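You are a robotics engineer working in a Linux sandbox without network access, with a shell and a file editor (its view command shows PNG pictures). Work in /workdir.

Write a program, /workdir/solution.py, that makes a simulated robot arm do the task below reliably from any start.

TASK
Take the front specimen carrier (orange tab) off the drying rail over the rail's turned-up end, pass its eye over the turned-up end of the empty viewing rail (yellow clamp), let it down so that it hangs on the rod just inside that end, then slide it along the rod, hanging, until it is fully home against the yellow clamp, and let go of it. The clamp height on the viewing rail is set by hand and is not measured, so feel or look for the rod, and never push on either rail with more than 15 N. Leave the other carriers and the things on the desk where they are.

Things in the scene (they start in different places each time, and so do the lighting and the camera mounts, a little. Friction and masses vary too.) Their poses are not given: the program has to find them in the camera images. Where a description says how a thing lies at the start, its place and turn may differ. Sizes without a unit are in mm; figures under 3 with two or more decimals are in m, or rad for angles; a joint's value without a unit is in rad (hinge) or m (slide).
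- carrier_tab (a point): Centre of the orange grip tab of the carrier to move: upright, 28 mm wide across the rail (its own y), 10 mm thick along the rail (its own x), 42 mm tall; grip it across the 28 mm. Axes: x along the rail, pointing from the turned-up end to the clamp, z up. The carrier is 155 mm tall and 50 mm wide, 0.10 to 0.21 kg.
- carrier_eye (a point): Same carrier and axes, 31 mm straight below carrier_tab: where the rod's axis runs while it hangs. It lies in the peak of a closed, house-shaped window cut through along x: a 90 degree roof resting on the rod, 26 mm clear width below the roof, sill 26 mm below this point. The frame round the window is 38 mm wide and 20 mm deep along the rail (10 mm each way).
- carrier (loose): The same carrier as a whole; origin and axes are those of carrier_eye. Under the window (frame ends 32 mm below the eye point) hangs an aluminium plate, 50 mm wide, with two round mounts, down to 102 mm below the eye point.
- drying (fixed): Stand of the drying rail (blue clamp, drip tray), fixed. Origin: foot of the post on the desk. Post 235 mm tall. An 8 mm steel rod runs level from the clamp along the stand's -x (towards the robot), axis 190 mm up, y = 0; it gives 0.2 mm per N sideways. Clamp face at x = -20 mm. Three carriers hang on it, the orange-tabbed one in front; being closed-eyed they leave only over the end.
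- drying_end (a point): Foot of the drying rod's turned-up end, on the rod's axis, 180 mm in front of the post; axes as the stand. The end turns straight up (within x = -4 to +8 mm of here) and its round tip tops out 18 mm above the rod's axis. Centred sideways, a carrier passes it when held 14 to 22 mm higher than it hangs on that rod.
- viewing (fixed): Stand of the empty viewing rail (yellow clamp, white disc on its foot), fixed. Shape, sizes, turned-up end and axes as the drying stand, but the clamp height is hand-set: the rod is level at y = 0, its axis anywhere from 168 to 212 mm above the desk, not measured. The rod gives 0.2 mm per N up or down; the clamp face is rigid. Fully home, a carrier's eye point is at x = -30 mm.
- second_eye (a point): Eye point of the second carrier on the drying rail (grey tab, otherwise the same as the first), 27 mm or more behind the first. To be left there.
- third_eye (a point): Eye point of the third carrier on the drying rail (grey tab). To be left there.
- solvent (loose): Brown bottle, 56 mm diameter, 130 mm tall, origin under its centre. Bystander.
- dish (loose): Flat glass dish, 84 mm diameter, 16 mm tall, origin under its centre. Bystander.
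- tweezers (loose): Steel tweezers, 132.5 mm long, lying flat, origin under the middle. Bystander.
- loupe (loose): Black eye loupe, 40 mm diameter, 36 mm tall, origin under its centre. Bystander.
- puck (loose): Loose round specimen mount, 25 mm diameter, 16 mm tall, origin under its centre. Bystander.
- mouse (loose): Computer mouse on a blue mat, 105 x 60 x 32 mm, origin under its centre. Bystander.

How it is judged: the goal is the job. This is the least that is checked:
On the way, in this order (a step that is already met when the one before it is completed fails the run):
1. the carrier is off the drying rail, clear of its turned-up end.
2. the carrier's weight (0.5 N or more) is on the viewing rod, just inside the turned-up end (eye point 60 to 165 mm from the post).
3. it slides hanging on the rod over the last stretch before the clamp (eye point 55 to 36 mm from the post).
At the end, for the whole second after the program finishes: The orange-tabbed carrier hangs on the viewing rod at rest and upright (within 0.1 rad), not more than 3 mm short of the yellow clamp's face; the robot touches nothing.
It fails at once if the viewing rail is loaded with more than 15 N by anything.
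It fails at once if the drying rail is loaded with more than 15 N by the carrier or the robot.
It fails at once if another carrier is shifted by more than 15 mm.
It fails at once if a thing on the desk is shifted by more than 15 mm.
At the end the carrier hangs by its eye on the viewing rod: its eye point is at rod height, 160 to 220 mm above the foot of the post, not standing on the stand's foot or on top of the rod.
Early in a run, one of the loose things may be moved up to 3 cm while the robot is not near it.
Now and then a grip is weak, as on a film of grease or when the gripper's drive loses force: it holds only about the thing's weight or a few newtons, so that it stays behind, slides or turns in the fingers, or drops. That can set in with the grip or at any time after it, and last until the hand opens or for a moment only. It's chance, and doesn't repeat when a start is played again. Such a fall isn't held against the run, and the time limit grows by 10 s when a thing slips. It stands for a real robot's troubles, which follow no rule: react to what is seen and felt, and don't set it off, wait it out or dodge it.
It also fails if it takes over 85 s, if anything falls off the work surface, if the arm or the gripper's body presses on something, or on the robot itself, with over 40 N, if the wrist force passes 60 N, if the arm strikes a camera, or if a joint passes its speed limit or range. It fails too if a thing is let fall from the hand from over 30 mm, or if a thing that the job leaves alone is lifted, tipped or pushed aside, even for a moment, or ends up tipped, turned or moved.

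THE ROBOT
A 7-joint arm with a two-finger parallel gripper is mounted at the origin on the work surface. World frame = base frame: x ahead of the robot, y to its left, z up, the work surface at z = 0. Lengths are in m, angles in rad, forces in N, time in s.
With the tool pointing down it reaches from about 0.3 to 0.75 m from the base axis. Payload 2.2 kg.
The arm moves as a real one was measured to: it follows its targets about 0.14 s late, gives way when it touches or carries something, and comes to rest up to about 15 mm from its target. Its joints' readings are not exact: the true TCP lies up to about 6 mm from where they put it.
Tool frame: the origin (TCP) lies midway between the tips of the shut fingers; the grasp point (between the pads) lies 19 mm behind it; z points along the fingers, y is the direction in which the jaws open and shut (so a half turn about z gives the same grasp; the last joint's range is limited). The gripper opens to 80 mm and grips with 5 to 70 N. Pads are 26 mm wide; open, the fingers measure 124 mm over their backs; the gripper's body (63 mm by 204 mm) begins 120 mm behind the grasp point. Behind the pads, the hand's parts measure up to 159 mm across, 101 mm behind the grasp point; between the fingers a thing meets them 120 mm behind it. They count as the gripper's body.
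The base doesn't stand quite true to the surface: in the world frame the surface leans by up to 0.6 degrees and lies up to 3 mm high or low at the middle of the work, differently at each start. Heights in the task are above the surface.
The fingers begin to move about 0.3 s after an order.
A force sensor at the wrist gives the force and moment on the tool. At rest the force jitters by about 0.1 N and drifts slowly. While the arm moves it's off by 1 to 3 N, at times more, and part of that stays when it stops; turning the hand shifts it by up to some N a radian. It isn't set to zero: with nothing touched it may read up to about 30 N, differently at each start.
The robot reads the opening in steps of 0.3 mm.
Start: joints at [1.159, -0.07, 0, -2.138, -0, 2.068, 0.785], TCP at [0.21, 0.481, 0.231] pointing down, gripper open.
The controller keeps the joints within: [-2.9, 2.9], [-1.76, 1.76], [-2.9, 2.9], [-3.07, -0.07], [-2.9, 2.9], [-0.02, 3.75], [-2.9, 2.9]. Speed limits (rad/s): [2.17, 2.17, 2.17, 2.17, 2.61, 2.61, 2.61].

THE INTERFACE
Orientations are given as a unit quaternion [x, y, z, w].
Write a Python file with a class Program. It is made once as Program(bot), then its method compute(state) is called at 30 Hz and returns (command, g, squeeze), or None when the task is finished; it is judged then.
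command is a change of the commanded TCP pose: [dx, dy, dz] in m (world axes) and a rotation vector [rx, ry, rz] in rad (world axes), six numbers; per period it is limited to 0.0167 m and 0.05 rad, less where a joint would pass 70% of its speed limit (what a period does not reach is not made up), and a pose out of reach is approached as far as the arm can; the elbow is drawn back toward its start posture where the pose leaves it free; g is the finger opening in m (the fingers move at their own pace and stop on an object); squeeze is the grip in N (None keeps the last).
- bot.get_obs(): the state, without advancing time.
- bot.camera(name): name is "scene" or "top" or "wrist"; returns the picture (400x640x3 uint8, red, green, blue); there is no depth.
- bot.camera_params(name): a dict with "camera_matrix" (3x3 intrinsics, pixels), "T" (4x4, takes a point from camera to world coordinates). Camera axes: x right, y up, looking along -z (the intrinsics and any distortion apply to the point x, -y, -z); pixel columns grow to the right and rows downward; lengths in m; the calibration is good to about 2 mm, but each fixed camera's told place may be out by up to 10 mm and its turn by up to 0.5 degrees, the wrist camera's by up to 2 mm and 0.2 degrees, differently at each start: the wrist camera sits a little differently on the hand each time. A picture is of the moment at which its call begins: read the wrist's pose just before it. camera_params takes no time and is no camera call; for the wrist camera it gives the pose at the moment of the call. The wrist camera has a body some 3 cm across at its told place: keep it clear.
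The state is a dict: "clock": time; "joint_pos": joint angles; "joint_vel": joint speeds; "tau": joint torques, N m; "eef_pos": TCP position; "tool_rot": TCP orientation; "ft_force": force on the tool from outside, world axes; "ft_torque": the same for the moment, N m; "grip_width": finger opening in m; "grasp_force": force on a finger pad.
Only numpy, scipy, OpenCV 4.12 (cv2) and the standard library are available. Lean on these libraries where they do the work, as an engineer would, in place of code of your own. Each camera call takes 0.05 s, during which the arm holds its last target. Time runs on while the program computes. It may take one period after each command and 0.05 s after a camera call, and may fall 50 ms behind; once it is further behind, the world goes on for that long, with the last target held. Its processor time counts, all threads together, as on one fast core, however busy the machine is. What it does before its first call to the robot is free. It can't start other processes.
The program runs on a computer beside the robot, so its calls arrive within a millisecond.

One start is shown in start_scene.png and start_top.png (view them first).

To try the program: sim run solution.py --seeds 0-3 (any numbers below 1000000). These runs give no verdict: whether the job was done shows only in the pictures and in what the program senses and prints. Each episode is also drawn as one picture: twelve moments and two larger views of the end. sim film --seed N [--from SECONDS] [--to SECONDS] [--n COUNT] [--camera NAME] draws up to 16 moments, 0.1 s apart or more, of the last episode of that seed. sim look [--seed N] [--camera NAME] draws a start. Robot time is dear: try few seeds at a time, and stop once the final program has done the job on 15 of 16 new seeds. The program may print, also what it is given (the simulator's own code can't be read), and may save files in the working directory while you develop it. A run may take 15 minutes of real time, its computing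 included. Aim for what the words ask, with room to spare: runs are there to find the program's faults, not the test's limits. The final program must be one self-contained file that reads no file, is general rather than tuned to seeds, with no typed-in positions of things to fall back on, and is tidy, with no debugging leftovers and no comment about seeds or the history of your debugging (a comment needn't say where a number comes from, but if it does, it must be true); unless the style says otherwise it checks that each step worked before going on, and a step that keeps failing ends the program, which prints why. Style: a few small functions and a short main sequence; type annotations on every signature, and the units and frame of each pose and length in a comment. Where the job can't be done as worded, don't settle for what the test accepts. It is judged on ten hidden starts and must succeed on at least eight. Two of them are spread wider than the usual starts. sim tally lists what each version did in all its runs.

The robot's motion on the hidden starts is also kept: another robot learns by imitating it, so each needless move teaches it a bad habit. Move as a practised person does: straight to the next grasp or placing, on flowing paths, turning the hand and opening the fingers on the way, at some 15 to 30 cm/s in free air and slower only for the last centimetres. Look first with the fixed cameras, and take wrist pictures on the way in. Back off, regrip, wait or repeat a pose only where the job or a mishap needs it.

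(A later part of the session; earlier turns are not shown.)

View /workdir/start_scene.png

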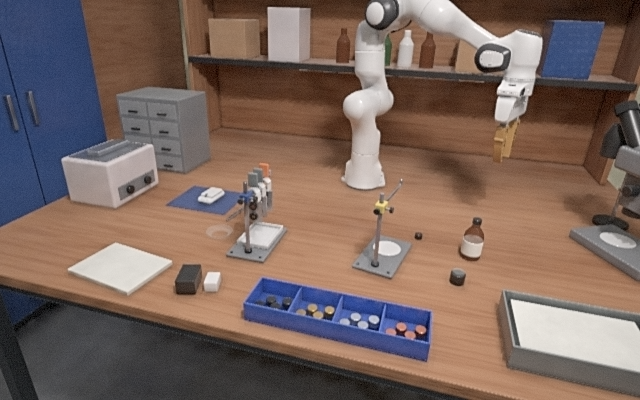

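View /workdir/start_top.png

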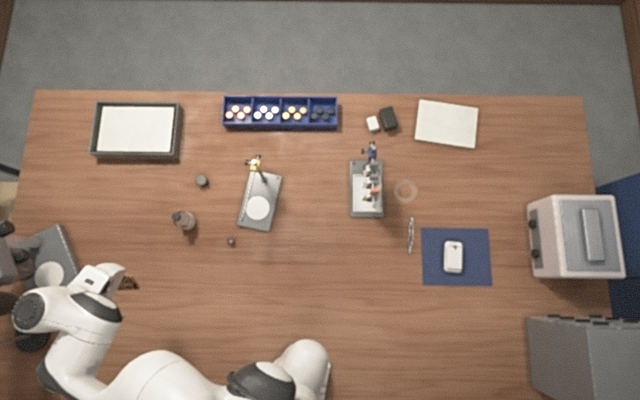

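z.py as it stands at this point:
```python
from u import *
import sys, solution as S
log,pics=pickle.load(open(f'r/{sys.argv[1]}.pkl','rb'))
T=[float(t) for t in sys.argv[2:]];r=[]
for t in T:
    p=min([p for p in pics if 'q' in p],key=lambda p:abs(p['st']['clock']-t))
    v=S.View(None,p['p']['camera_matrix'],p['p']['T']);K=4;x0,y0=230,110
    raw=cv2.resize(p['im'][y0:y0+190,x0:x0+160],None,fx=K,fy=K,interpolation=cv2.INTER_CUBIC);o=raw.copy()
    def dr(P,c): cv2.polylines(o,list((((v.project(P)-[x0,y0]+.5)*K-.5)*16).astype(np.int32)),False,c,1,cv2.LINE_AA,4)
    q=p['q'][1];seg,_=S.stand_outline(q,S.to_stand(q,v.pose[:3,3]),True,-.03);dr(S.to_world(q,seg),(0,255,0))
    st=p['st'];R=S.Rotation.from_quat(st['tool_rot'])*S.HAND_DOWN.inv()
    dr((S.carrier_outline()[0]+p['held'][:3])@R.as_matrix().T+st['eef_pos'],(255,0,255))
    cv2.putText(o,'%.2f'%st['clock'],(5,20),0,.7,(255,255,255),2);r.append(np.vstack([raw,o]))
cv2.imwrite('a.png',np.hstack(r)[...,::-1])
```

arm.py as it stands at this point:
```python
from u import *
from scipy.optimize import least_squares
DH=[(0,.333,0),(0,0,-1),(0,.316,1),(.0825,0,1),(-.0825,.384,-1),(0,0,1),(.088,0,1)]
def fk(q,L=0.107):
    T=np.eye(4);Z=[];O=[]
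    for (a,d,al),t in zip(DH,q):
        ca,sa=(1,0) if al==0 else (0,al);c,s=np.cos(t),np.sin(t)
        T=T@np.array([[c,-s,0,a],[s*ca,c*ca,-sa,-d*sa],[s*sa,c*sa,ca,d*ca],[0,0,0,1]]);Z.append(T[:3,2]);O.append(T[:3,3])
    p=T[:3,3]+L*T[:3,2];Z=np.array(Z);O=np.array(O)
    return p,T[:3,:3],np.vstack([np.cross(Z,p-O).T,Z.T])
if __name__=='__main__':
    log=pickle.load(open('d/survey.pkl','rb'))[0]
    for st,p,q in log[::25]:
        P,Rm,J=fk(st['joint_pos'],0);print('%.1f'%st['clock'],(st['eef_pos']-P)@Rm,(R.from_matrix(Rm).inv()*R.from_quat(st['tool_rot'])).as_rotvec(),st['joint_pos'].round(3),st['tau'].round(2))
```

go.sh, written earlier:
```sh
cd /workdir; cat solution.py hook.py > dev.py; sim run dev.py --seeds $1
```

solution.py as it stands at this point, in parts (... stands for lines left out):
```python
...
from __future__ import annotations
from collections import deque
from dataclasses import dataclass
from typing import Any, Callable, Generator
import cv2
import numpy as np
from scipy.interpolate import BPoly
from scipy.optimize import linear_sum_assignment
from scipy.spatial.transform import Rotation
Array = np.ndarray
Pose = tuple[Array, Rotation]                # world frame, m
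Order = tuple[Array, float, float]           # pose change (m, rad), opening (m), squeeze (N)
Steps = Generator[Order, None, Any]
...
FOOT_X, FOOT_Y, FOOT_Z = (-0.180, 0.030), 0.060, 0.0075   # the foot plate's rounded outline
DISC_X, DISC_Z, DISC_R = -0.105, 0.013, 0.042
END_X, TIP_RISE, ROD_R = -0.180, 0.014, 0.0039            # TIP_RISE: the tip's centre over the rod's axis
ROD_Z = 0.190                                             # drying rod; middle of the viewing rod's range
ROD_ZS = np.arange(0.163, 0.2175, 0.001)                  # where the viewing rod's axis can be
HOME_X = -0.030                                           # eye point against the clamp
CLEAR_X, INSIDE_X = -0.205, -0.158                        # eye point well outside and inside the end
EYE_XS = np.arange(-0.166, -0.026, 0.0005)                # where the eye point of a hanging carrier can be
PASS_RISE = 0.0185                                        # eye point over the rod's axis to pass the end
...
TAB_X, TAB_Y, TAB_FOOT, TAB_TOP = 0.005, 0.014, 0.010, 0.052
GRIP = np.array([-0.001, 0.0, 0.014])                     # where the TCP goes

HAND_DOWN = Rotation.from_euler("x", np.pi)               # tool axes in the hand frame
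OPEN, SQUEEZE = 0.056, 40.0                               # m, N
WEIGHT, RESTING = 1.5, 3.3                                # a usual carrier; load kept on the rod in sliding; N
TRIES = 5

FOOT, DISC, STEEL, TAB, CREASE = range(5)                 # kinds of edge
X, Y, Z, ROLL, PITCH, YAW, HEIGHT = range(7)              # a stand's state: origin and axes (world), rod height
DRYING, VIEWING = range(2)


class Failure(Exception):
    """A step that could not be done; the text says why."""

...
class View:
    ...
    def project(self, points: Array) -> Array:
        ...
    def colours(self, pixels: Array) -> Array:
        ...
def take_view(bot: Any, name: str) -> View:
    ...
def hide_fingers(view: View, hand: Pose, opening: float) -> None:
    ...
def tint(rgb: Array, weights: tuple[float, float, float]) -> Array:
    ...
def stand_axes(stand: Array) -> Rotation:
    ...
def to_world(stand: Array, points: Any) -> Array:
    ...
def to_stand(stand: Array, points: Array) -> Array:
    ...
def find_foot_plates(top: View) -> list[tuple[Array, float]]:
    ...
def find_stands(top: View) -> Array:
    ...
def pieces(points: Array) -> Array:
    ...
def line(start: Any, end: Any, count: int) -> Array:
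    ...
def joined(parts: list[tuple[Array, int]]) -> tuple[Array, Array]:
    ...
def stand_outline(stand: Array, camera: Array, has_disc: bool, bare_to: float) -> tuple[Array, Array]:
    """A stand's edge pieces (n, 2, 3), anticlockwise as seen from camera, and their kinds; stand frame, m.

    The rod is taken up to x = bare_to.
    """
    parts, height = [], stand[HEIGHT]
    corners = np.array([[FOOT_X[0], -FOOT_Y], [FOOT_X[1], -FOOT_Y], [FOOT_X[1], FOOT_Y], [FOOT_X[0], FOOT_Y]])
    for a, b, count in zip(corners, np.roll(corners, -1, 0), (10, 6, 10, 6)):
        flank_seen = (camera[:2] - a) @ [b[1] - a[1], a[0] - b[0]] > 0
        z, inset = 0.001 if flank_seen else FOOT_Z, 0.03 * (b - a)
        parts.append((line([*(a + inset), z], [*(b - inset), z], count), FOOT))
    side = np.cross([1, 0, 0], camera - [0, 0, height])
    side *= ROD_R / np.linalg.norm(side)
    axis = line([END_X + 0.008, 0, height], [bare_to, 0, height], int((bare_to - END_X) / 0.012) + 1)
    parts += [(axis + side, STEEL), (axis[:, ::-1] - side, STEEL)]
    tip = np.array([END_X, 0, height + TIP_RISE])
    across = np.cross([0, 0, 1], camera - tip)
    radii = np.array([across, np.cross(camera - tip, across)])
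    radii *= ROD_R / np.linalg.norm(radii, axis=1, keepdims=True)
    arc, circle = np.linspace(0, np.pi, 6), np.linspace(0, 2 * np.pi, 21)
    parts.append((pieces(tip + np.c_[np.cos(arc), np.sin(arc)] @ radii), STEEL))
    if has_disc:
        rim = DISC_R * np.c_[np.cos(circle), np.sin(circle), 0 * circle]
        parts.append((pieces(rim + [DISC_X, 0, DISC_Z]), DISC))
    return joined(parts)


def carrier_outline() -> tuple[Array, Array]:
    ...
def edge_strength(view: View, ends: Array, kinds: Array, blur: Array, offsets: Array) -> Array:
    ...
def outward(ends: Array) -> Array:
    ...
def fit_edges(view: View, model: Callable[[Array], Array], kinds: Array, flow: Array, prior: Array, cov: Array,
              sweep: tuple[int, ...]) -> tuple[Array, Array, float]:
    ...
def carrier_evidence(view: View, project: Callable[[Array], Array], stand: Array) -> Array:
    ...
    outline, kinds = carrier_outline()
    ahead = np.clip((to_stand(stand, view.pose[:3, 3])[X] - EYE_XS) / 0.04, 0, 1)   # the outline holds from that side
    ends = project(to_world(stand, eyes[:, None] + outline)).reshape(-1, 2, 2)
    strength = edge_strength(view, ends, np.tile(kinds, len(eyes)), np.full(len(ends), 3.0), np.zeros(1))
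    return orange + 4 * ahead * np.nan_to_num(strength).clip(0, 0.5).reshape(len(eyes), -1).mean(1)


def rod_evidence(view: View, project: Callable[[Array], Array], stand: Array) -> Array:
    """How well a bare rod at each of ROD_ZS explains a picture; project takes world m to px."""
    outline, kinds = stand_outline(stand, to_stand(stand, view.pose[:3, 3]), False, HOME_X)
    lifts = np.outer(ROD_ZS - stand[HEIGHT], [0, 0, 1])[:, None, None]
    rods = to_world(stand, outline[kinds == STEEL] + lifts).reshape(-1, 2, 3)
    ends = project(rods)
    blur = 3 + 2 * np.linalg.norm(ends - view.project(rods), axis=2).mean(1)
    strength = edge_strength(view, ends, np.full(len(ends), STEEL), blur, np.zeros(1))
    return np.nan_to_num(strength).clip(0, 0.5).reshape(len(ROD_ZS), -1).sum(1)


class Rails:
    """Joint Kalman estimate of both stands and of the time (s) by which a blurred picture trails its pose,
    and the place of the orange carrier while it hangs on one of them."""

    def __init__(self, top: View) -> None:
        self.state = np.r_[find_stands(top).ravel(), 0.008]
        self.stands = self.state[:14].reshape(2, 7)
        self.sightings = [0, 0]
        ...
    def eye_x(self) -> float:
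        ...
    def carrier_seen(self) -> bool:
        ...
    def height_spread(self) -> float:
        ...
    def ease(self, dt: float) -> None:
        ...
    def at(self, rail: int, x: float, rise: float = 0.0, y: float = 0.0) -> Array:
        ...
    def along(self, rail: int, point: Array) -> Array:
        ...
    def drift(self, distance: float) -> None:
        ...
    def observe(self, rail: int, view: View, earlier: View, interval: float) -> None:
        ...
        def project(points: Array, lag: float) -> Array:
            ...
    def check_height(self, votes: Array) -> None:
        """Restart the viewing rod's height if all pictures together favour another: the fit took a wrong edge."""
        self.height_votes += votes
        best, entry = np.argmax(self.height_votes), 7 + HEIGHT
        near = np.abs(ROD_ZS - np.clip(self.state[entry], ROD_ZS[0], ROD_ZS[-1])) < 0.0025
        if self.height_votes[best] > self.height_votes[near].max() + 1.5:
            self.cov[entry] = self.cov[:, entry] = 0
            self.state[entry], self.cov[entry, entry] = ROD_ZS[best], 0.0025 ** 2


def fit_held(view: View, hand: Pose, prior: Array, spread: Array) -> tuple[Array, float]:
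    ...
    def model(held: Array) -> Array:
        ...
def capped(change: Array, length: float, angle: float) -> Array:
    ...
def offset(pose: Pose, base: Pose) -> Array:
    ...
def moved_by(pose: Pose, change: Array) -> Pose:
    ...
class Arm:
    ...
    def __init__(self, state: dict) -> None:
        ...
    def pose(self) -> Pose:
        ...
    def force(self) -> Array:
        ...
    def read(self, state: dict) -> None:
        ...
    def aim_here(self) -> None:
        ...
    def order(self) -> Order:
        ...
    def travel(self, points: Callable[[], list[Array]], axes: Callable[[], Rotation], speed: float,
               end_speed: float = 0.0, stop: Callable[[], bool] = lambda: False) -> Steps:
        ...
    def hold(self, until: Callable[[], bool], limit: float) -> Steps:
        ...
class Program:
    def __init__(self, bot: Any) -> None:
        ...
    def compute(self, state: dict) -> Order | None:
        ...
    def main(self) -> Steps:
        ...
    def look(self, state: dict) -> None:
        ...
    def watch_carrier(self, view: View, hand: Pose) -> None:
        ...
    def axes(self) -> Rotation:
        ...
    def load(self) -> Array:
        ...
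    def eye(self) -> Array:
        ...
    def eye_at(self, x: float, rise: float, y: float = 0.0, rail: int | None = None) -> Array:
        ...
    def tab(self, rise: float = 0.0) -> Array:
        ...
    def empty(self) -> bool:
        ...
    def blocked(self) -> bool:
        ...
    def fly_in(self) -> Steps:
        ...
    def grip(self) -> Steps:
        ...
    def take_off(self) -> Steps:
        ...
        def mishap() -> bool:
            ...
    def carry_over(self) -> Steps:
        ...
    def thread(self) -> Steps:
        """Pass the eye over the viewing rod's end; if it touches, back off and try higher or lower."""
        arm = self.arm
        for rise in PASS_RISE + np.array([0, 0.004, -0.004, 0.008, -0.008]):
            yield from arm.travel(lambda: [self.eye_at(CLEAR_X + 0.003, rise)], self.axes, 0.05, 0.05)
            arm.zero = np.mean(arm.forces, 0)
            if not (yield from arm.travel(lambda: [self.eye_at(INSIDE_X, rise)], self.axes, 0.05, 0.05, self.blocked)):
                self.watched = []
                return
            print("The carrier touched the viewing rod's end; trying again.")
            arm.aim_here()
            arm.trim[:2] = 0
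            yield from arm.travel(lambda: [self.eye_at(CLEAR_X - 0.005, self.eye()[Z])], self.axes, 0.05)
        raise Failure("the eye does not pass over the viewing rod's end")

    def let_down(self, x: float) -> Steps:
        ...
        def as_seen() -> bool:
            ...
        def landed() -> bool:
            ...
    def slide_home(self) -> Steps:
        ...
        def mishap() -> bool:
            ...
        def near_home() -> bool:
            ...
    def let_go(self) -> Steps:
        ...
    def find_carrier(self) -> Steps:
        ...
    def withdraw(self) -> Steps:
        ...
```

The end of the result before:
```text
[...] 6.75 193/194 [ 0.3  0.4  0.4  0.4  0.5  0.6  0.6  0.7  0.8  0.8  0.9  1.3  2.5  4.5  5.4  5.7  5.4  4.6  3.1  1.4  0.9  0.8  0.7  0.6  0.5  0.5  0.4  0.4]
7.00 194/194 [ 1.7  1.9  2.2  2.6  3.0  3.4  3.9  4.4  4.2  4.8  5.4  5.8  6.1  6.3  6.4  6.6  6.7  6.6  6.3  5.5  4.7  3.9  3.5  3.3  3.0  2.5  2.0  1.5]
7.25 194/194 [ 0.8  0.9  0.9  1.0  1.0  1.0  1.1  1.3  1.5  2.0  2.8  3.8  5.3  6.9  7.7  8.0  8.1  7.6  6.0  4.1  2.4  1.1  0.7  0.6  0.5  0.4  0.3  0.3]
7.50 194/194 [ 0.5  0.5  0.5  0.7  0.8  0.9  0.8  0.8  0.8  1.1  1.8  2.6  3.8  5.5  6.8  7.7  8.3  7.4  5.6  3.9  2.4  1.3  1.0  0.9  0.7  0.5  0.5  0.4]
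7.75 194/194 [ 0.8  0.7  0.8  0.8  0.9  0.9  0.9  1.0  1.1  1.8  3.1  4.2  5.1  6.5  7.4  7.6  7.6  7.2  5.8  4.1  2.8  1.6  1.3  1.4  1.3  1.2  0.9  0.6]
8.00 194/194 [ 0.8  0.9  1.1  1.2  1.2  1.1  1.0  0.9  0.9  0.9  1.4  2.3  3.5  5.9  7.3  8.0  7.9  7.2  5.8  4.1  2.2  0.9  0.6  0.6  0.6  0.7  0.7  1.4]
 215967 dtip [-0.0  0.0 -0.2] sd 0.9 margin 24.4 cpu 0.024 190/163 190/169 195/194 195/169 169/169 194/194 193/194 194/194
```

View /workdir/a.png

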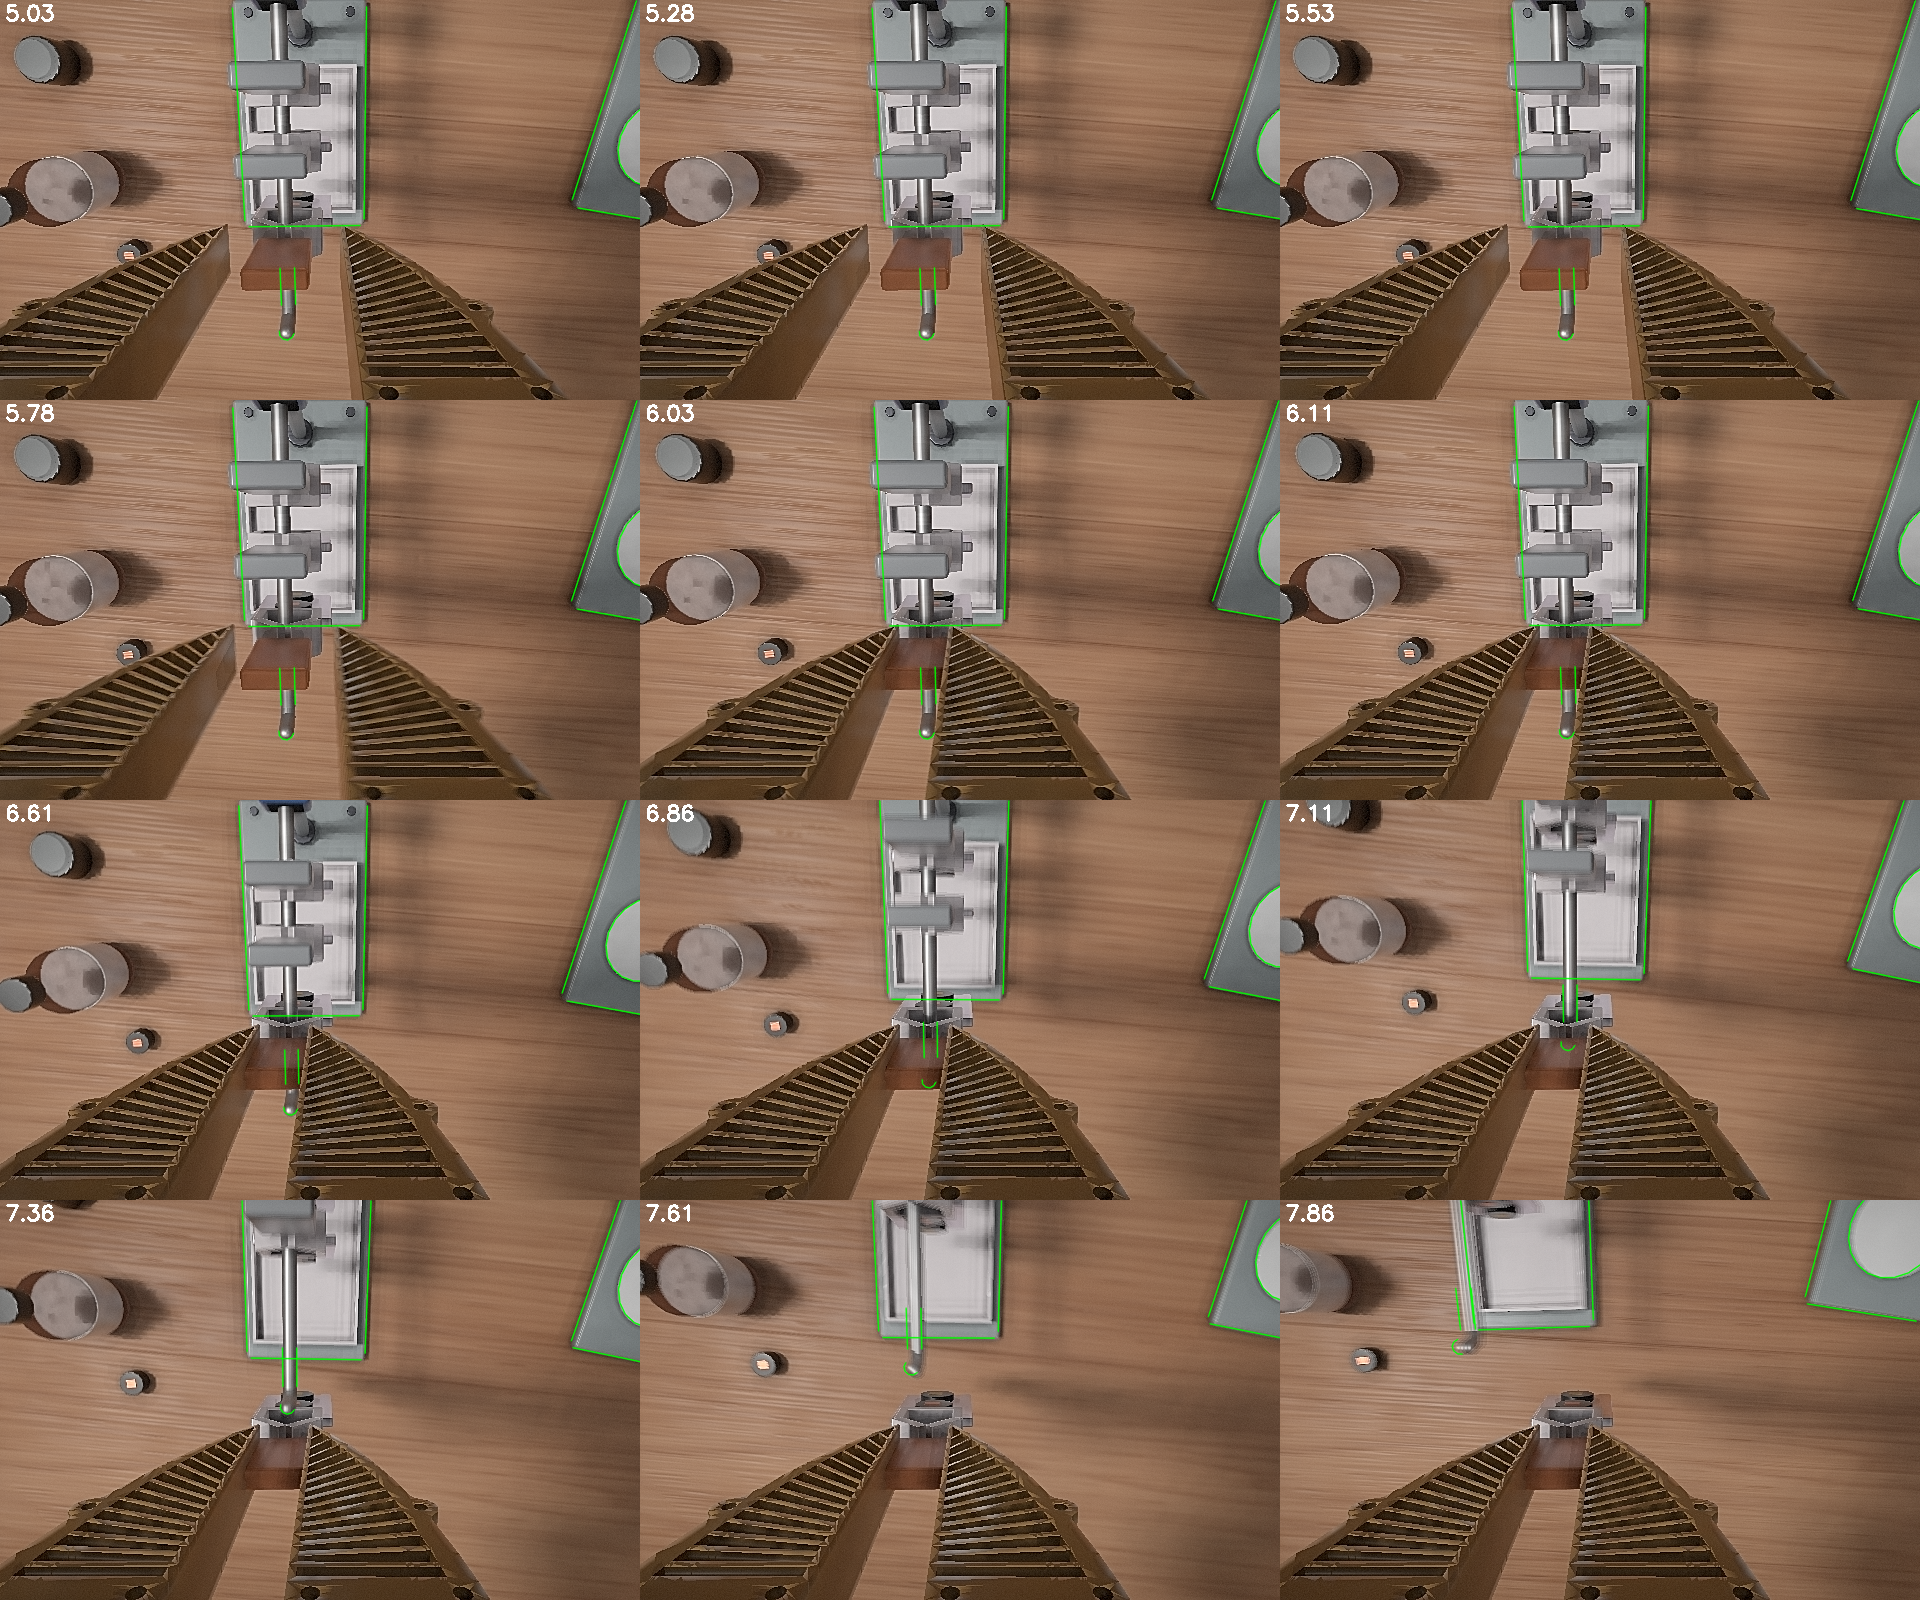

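```bash
cd /workdir; python3 - <<'E'
s=open('solution.py').read()
def R(a,b):
    global s
    assert s.count(a)==1,a
    s=s.replace(a,b)
R('''np.nan_to_num(strength).clip(0, 0.5).reshape(len(ROD_ZS), -1).sum(1)''','''np.nan_to_num(strength - 0.08).clip(0, 0.4).reshape(len(ROD_ZS), -1).sum(1)''')
R('''        near = np.abs(ROD_ZS - np.clip(self.state[entry], ROD_ZS[0], ROD_ZS[-1])) < 0.0025
        if self.height_votes[best] > self.height_votes[near].max() + 1.5:
''','''        lead = self.height_votes[best] - np.interp(self.state[entry], ROD_ZS, self.height_votes)
        if lead > 2.0 and abs(ROD_ZS[best] - self.state[entry]) > 0.007:
''')
open('solution.py','w').write(s)
E
python3 rp2.py; python3 show.py 194902 l 10.5 12.5 4 | cut -c1-120
```

```text
 213818 dtip [ 0.0 -0.0  0.1] sd 0.8 margin 15.7 cpu 0.023 190/163 190/169 205/205 204/205 205/205 204/205
 193730 dtip [ 0.4  0.5  8.2] sd 0.7 margin 27.2 cpu 0.022 190/163 199/199 200/199
 113082 dtip [ 0.0 -0.1  0.4] sd 0.5 margin 20.5 cpu 0.027 190/163 191/190 192/190 191/190
 179834 dtip [-0.0  0.0 -0.0] sd 0.4 margin 54.7 cpu 0.023 190/163 180/178 181/178 182/179 182/183 183/183
 215967 dtip [-0.0 -0.0 -0.0] sd 0.5 margin 23.3 cpu 0.024 190/163 195/194 195/170 195/169 195/194 194/195 195/195
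 192173 dtip [ 0.2  0.4  8.3] sd 0.6 margin 15.7 cpu 0.022 190/163 182/182 183/182 184/182 183/182
 121762 dtip [ 0.0  0.0 -0.0] sd 0.5 margin 26.5 cpu 0.025 190/163 190/186 187/187 186/187 187/187 186/187 187/187
 194902 dtip [ 0.0  0.0 -0.1] sd 0.9 margin -2.2 cpu 0.021 190/163 186/183 186/184 183/184 182/187 183/187 182/187
 257251 dtip [ 0.0 -0.0  0.1] sd 0.6 margin 31.0 cpu 0.023 190/163 193/194 191/194 193/195 193/193 192/193
 324874 dtip [ 0.0 -0.0 -0.0] sd 0.8 margin 7.1 cpu 0.022 190/163 170/168 170/171 169/172 168/172 168/171 168/172
 241908 dtip [ 0.0 -0.0  0.1] sd 0.5 margin 16.8 cpu 0.024 190/163 181/181 182/181 182/180 182/181
 339370 dtip [ 0.0 -0.0  0.0] sd 0.5 margin 16.4 cpu 0.023 190/163 191/188 191/192 192/192 192/191 193/191 193/192
 295550 dtip [-0.0  0.0 -0.1] sd 0.8 margin 19.4 cpu 0.024 190/163 207/207 208/207
 328094 dtip [-0.0  0.0  0.0] sd 0.3 margin 85.6 cpu 0.026 190/163 190/184 190/188 190/190 191/190 190/190
 244587 dtip [-0.0  0.0  0.0] sd 0.5 margin 10.3 cpu 0.025 190/163 190/203 203/204 204/203 203/203
  34798 dtip [-0.0  0.0  0.0] sd 0.5 margin 24.2 cpu 0.023 190/163 193/194 192/196 191/196 190/194 190/193 190/191
 404776 dtip [-0.0 -0.0 -0.0] sd 0.7 margin 27.0 cpu 0.021 190/163 190/193 193/193 194/193 193/193
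 373031 dtip [-0.7 -2.0 20.5] sd 0.7 margin 26.7 cpu 0.020 190/163 178/179 208/208 207/208 206/207 205/207
  57332 dtip [ 0.0 -0.0  0.0] sd 0.6 margin 29.7 cpu 0.020 190/163 179/180 177/180 178/180 177/180 177/177 177/178 176/178 176/177 177/177
 482526 dtip [ 0.0 -0.0  0.0] sd 0.5 margin 41.3 cpu 0.023 190/163 179/176 179/178 180/176 180/178 180/179 181/180
 580844 dtip [ 0.0 -0.0  0.0] sd 0.7 margin 22.6 cpu 0.024 190/163 193/193 194/193 194/194
 463019 dtip [ 0.0 -0.1  1.3] sd 0.5 margin 37.9 cpu 0.024 190/163 168/163 167/169 169/170 169/169 168/168
  54651 dtip [-0.0  0.0 -0.0] sd 0.6 margin 27.2 cpu 0.023 190/163 178/179 179/179
 377885 dtip [ 0.0 -0.0  0.0] sd 0.4 margin 46.1 cpu 0.027 190/163 202/203 202/202 203/202 202/202 203/202 202/202 203/202
  86216 dtip [-0.0  0.0 -0.0] sd 0.8 margin 5.2 cpu 0.022 190/163 193/192 192/193 193/192 191/192 191/194 191/192 191/193 192/192
  65151 dtip [ 0.0  0.0 -0.1] sd 0.5 margin 35.9 cpu 0.024 190/163 171/184 179/181 179/182 181/182 183/182 183/183 184/183 184/184
  89712 dtip [-0.1  0.1 -7.5] sd 0.6 margin 21.1 cpu 0.025 190/163 204/203 202/205 206/206 205/206 203/203 203/202 203/201 204/201 204/203 204/202 203/202 203/203 203/204
 669524 dtip [ 0.0  0.0 -0.0] sd 0.7 margin 20.2 cpu 0.021 190/163 183/183
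10.66 [-153.5   -0.2   17.5] e [  -0.0    0.1   -0.3] push [  14.6   -2.4   -3.4] F [  -0.0   -0.0    0.3] 24.7 40 let_d
10.79 [-148.7   -0.2   14.0] e [  -0.3    0.1   -1.0] push [  10.1   -2.0   -7.5] F [   0.2    0.0    1.0] 24.7 40 let_d
10.97 [-145.6   -0.8    4.2] e [  -0.8    0.8    1.2] push [   6.2   -0.1    0.8] F [   0.0   -0.0    0.4] 24.7 40 let_d
11.16 [-144.6   -0.1    0.7] e [  -1.4    0.1   -0.4] push [   3.1   -1.6   -2.3] F [  -0.1    0.4    0.5] 24.7 40 let_d
11.29 [-143.9   -0.1   -0.0] e [  -2.1    0.1   -2.5] push [   0.4   -1.0   -7.3] F [  -0.2    0.5    1.7] 24.7 40 let_d
11.47 [-143.6    0.3   -1.3] e [   0.5   -0.0    0.0] push [  21.9   -1.0   -2.5] F [  -1.1    0.8    3.9] 24.7 40 slide
11.66 [-132.4    0.7    0.1] e [   3.9   -0.0    0.0] push [  30.9   -1.3   -4.2] F [  -1.4   -0.0    2.3] 24.7 40 slide
11.79 [-117.2    0.7   -1.2] e [   1.8   -0.0    0.0] push [  27.7   -1.2   -3.5] F [  -0.9    0.3    2.8] 24.7 40 slide
11.97 [ -97.6    0.9   -0.9] e [   0.0   -0.0    0.0] push [  26.7   -1.3   -3.1] F [  -1.8    0.0    4.4] 24.7 40 slide
12.16 [ -79.3    1.0   -0.1] e [   0.3   -0.0    0.0] push [  25.6   -1.4   -3.5] F [  -1.5    0.2    3.6] 24.7 40 slide
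12.29 [ -66.3    1.1   -0.4] e [   0.8   -0.0    0.0] push [  28.3   -1.3   -2.8] F [  -1.6    0.3    4.5] 24.7 40 slide
12.47 [ -47.9    1.3   -0.2] e [  -0.5    0.0   -0.0] push [  19.4   -1.2   -2.3] F [  -0.9    0.4    4.3] 24.7 40 slide
cpu max [0.023, 0.024, 0.024, 0.025, 0.026]
```

```bash
cd /workdir; cp solution.py s_a.py; python3 - <<'E'
s=open('solution.py').read()
i=s.index('def rod_evidence');j=s.index('class Rails:')
s=s[:i]+'''def rod_evidence(view: View, project: Callable[[Array], Array], stand: Array) -> Array:
    """How well a bare rod at each of ROD_ZS explains a picture; project takes world m to px."""
    outline, kinds = stand_outline(stand, to_stand(stand, view.pose[:3, 3]), False, HOME_X)
    lifts = np.outer(ROD_ZS - stand[HEIGHT], [0, 0, 1])[:, None, None]
    rods = to_world(stand, outline[kinds == STEEL] + lifts).reshape(-1, 2, 3)
    ends = project(rods)
    blur = 3 + 2 * np.linalg.norm(ends - view.project(rods), axis=2).mean(1)
    strength = edge_strength(view, ends, np.full(len(ends), STEEL), blur, np.zeros(1))
    strength = np.nan_to_num(strength - 0.05).clip(0, 0.45).reshape(len(ROD_ZS), -1)
    left, right = np.split(strength[:, :-TIP_PIECES], 2, axis=1)
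    return 2 * np.sqrt(left * right).sum(1) + strength[:, -TIP_PIECES:].sum(1)


'''+s[j:]
s=s.replace("np.linspace(0, np.pi, 6)","np.linspace(0, np.pi, TIP_PIECES + 1)").replace("X, Y, Z, ROLL,","TIP_PIECES = 5                                            # pieces in the outline of a rod's tip\nX, Y, Z, ROLL,",1)
open('solution.py','w').write(s)
E
python3 rp2.py
```

```text
 213818 dtip [ 0.0 -0.0  0.1] sd 0.8 margin 17.4 cpu 0.021 190/163 205/205 204/205 205/205 204/205
 193730 dtip [ 0.4  0.5  8.2] sd 0.7 margin 31.0 cpu 0.021 190/163 199/199 200/199
 113082 dtip [ 0.0 -0.1  0.4] sd 0.5 margin 22.1 cpu 0.024 190/163 191/190 191/191 191/190 192/190 191/190
 179834 dtip [-0.0  0.0 -0.0] sd 0.4 margin 66.4 cpu 0.024 190/163 180/178 181/178 182/179 182/183 183/183
 215967 dtip [-0.0 -0.0 -0.0] sd 0.5 margin 30.2 cpu 0.024 190/163 195/163 195/170 195/169 195/195 194/195 195/195
 121762 dtip [ 0.0  0.0 -0.0] sd 0.5 margin 28.3 cpu 0.023 190/163 190/169 187/171 187/187 186/187 187/187 186/187 187/187
 192173 dtip [ 0.2  0.4  8.3] sd 0.6 margin 17.2 cpu 0.021 190/163 182/182 183/182 184/182 183/182
 194902 dtip [ 0.0  0.0 -0.1] sd 0.9 margin -6.7 cpu 0.019 190/163 186/183 183/183 182/187 183/187 182/187
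 324874 dtip [ 0.0 -0.0 -0.0] sd 0.8 margin 6.2 cpu 0.021 190/163 170/169 170/171 169/171 169/172 168/172 168/171 168/172
 257251 dtip [ 0.0 -0.0  0.1] sd 0.6 margin 33.4 cpu 0.022 190/163 193/195 191/193 191/194 193/195 193/194 193/193 192/193
 339370 dtip [ 0.0 -0.0  0.0] sd 0.5 margin 22.0 cpu 0.020 190/163 191/189 191/192 192/191 193/191 193/192
 241908 dtip [ 0.0 -0.0  0.1] sd 0.5 margin 18.7 cpu 0.025 190/163 181/181 182/181
 295550 dtip [-0.0  0.0 -0.1] sd 0.8 margin 23.5 cpu 0.023 190/163 207/207 208/207
 328094 dtip [-0.0  0.0  0.0] sd 0.3 margin 105.2 cpu 0.026 190/163 190/177 190/189 190/190 191/190 190/190 190/191
  34798 dtip [-0.0  0.0  0.0] sd 0.5 margin 28.0 cpu 0.021 190/163 193/194 192/195 191/195 191/196 190/194 190/193 190/191
 244587 dtip [-0.0  0.0  0.0] sd 0.5 margin 9.6 cpu 0.025 190/163 190/195 203/204 204/201 203/203
 404776 dtip [-0.0 -0.0 -0.0] sd 0.7 margin 28.4 cpu 0.020 190/163 190/165 193/193 194/193 193/193
 482526 dtip [ 0.0 -0.0  0.0] sd 0.5 margin 46.0 cpu 0.021 190/163 179/178 180/178 180/176 180/178 181/180
 373031 dtip [-0.7 -2.0 20.5] sd 0.7 margin 34.6 cpu 0.020 190/163 178/177 208/208 207/208 206/208 205/208 205/207 205/208 205/207
  57332 dtip [ 0.0 -0.0  0.0] sd 0.6 margin 32.7 cpu 0.021 190/163 179/180 179/181 177/182 178/182 177/182 177/181 177/178 176/178 177/178
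 463019 dtip [ 0.0 -0.1  1.3] sd 0.5 margin 40.5 cpu 0.022 190/163 168/163 167/163 169/163 169/173 169/170 168/168
  54651 dtip [-0.0  0.0 -0.0] sd 0.6 margin 30.9 cpu 0.019 190/163 178/179 179/179
 580844 dtip [ 0.0 -0.0  0.0] sd 0.7 margin 30.0 cpu 0.023 190/163 193/193 194/193 194/194
 377885 dtip [ 0.0 -0.0  0.0] sd 0.4 margin 49.8 cpu 0.026 190/163 202/203 202/202 203/202 202/202 203/202 202/202 203/202
  86216 dtip [-0.0  0.0 -0.0] sd 0.8 margin 6.1 cpu 0.018 190/163 193/193 192/193 193/193 191/193 191/192 191/193 192/193 192/192
  65151 dtip [ 0.0  0.0 -0.1] sd 0.5 margin 53.1 cpu 0.023 190/163 171/184 179/180 181/180 183/180 183/182 183/183 184/183 184/184
  89712 dtip [-0.1  0.1 -7.5] sd 0.6 margin 27.0 cpu 0.021 190/163 204/203 202/205 206/206 205/205 203/203 203/202 204/202 203/202 203/203 203/204 203/205
 669524 dtip [ 0.0  0.0 -0.0] sd 0.7 margin 20.9 cpu 0.020 190/163 183/171 183/183
```

```bash
cd /workdir; cp s_a.py solution.py; python3 z.py 194902 9.36 9.61 9.86; python3 show.py 194902 p 8.3 11 | cut -c1-140
```

View /workdir/a.png

```text
8.36 [14, 24] tip[ 427.5  164.3  193.4] | tip[ 457.2 -163.3  189.6] | sd 1.9 lag 11 ex -134.0 ev 4.5 [   0.7    0.1  -13.8    0.1] carry_ove
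8.61 [14, 25] tip[ 427.6  164.1  194.0] | tip[ 457.3 -163.4  190.5] | sd 1.8 lag 11 ex -134.0 ev 4.5 [   0.7    0.1  -13.8    0.1] carry_ove
8.86 [14, 26] tip[ 427.6  164.4  194.7] | tip[ 457.4 -162.8  191.8] | sd 1.7 lag 11 ex -134.0 ev 4.5 [   0.7    0.1  -13.8    0.1] carry_ove
9.11 [14, 27] tip[ 428.0  163.1  195.3] | tip[ 457.8 -165.2  190.2] | sd 1.2 lag 11 ex -134.0 ev 4.5 [   0.7    0.1  -13.8    0.1] carry_ove
9.36 [14, 28] tip[ 428.1  163.0  194.7] | tip[ 457.9 -165.8  188.1] | sd 1.0 lag 11 ex -134.0 ev 4.5 [   0.7    0.1  -13.8    0.1] thread tr
9.61 [14, 29] tip[ 428.1  163.0  194.4] | tip[ 457.9 -165.7  187.7] | sd 0.9 lag 11 ex -134.0 ev 4.5 [   0.7    0.1  -13.8    0.1] thread tr
9.86 [14, 30] tip[ 428.1  163.2  194.2] | tip[ 457.9 -165.5  187.5] | sd 0.9 lag 11 ex -134.0 ev 4.5 [   0.7    0.1  -13.8    0.1] thread tr
10.11 [14, 31] tip[ 428.3  163.4  193.9] | tip[ 458.2 -165.2  187.0] | sd 0.9 lag 11 ex -134.0 ev 4.5 [   0.7    0.1  -13.8    0.1] thread t
10.36 [14, 32] tip[ 428.3  163.5  193.8] | tip[ 458.2 -165.1  187.0] | sd 0.9 lag 11 ex -134.0 ev 4.5 [   0.7    0.1  -13.8    0.1] thread t
10.61 [14, 32] tip[ 428.3  163.5  193.8] | tip[ 458.2 -165.1  187.0] | sd 0.9 lag 11 ex -134.0 ev 4.5 [   0.7    0.1  -13.8    0.1] let_down
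10.86 [14, 32] tip[ 428.3  163.5  193.8] | tip[ 458.2 -165.1  187.0] | sd 0.9 lag 11 ex -134.0 ev 4.5 [   0.7    0.1  -13.8    0.1] let_down
```

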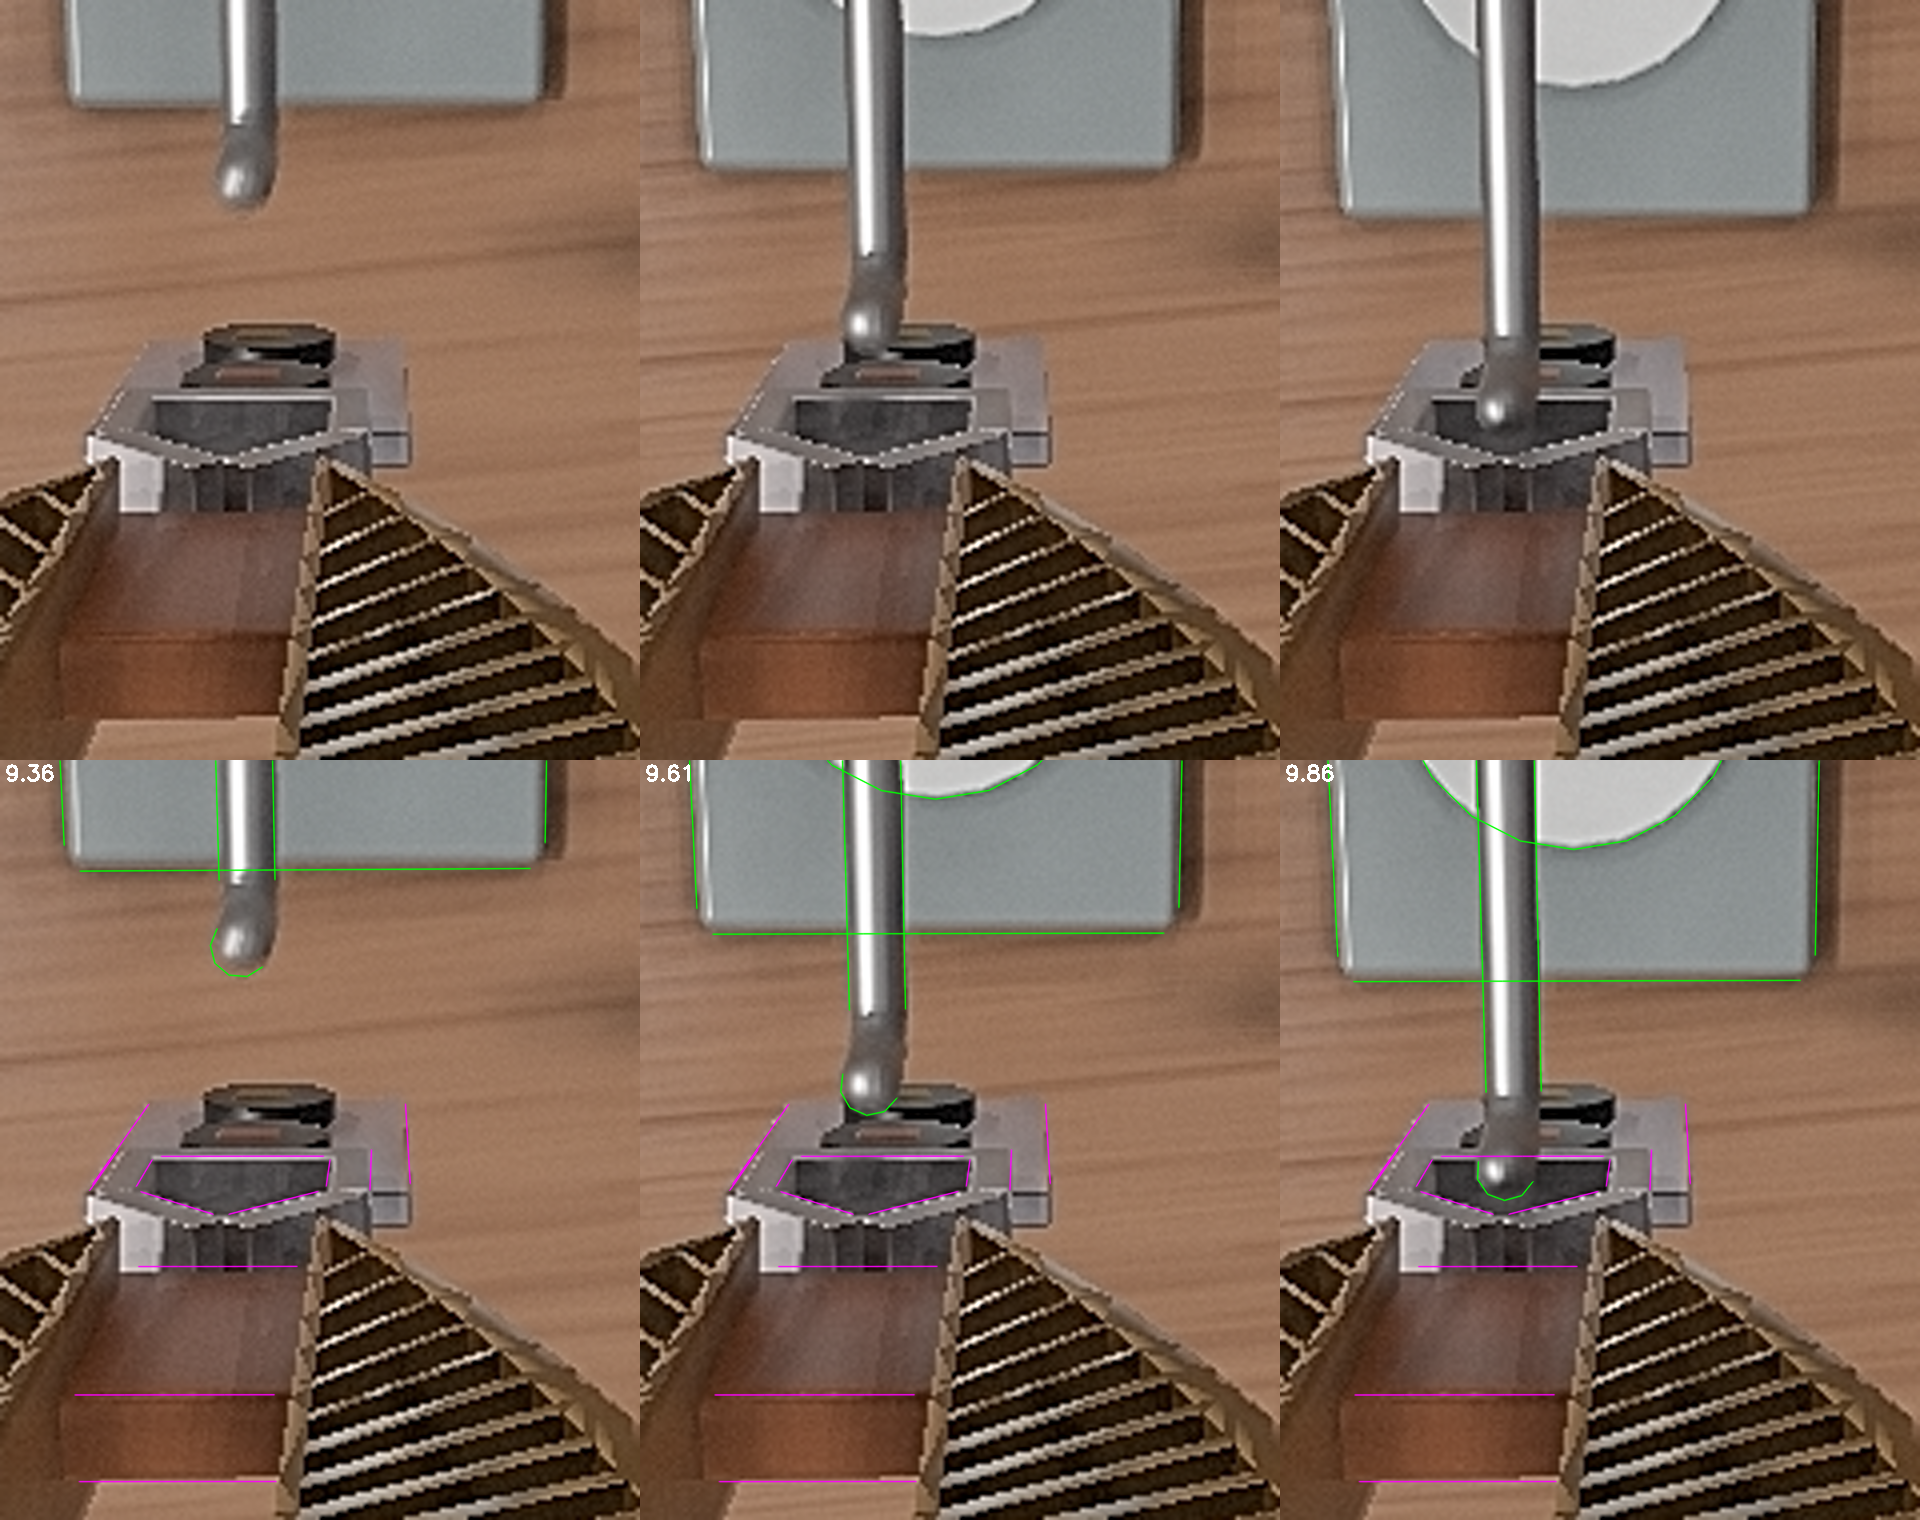

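```bash
cd /workdir; python3 - <<'E'
s=open('solution.py').read()
def R(a,b):
    global s
    assert s.count(a)==1,a
    s=s.replace(a,b)
R("self.state[entry]) > 0.007","self.state[entry]) > 0.009")
i=s.index("        for rise in PASS_RISE + np");j=s.index('        raise Failure("the eye does not pass')
s=s[:i]+'''        for attempt, rise in enumerate(PASS_RISE + np.array([0, 0.004, -0.004, 0.008, -0.008])):
            if attempt:
                print("The carrier touched the viewing rod's end; trying again.")
                arm.aim_here()
                arm.trim[:2], touched_at = 0, self.eye()[Z]
                back = lambda: [self.eye_at(CLEAR_X - 0.01, touched_at), self.eye_at(CLEAR_X - 0.035, rise)]
                yield from arm.travel(back, self.axes, 0.08)
            yield from arm.travel(lambda: [self.eye_at(CLEAR_X + 0.003, rise)], self.axes, 0.05, 0.05)
            arm.zero = np.mean(arm.forces, 0)
            if not (yield from arm.travel(lambda: [self.eye_at(INSIDE_X, rise)], self.axes, 0.05, 0.05, self.blocked)):
                self.watched = []
                return
        arm.aim_here()
        yield from arm.travel(lambda: [self.eye_at(CLEAR_X, self.eye()[Z])], self.axes, 0.05)
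'''+s[j:]
open('solution.py','w').write(s)
E
sh go.sh 47; m=high;  (cat solution.py hook.py; echo "MODE='$m'"; sed 's/\.0075\*/.0105*/' inj.py) > dev_$m.py; sim run dev_$m.py --seeds 48
```

```text
seed 47: ran (14.52 s, 0.12 s of it while the program computed)
  peaks (forces smoothed over 0.04 s; joint_speed as a share of its limit): {'wrist_N': 5.07, 'joint_speed': 0.26}
  printed:
    The carrier hangs against the yellow clamp.
    LOG 373031 lag 9 held [  1.   -0.2 -15.    1.5] home [-30.1   1.6   2.6] slip None eye_x -32.0
    exit y 0.4..1.3 z 17.0..19.0 F 0.6 fz>-0.6 | thread y -0.6..0.2 z 18.6..19.6 F 1.0 fz>-0.2 | slide y 0.9..2.3 z 0.9..2.5 F 5.3 fz>2.1
seed 47 drawn, picture: /workdir/pics/film_72_47.png
1 run
seed 48: ran (18.98 s, 0.17 s of it while the program computed)
  peaks (forces smoothed over 0.04 s; joint_speed as a share of its limit): {'wrist_N': 7.42, 'joint_speed': 0.26}
  printed:
    The grip was weak or the carrier was held back; gripping again.
    The carrier hangs against the yellow clamp.
    LOG 237738 lag -0 held [  3.2  -4.8 -14.2   9.4] home [-24.2  -4.6  -0. ] slip 8.4 eye_x -26.5
    exit y 0.7..1.0 z 17.4..18.9 F 1.2 fz>-1.2 | thread y -0.6..-0.2 z 13.8..15.2 F 3.5 fz>-3.5 | slide y -5.0..-4.7 z -1.1..0.4 F 4.9 fz>0.6
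seed 48 drawn, picture: /workdir/pics/film_73_48.png
1 run
```

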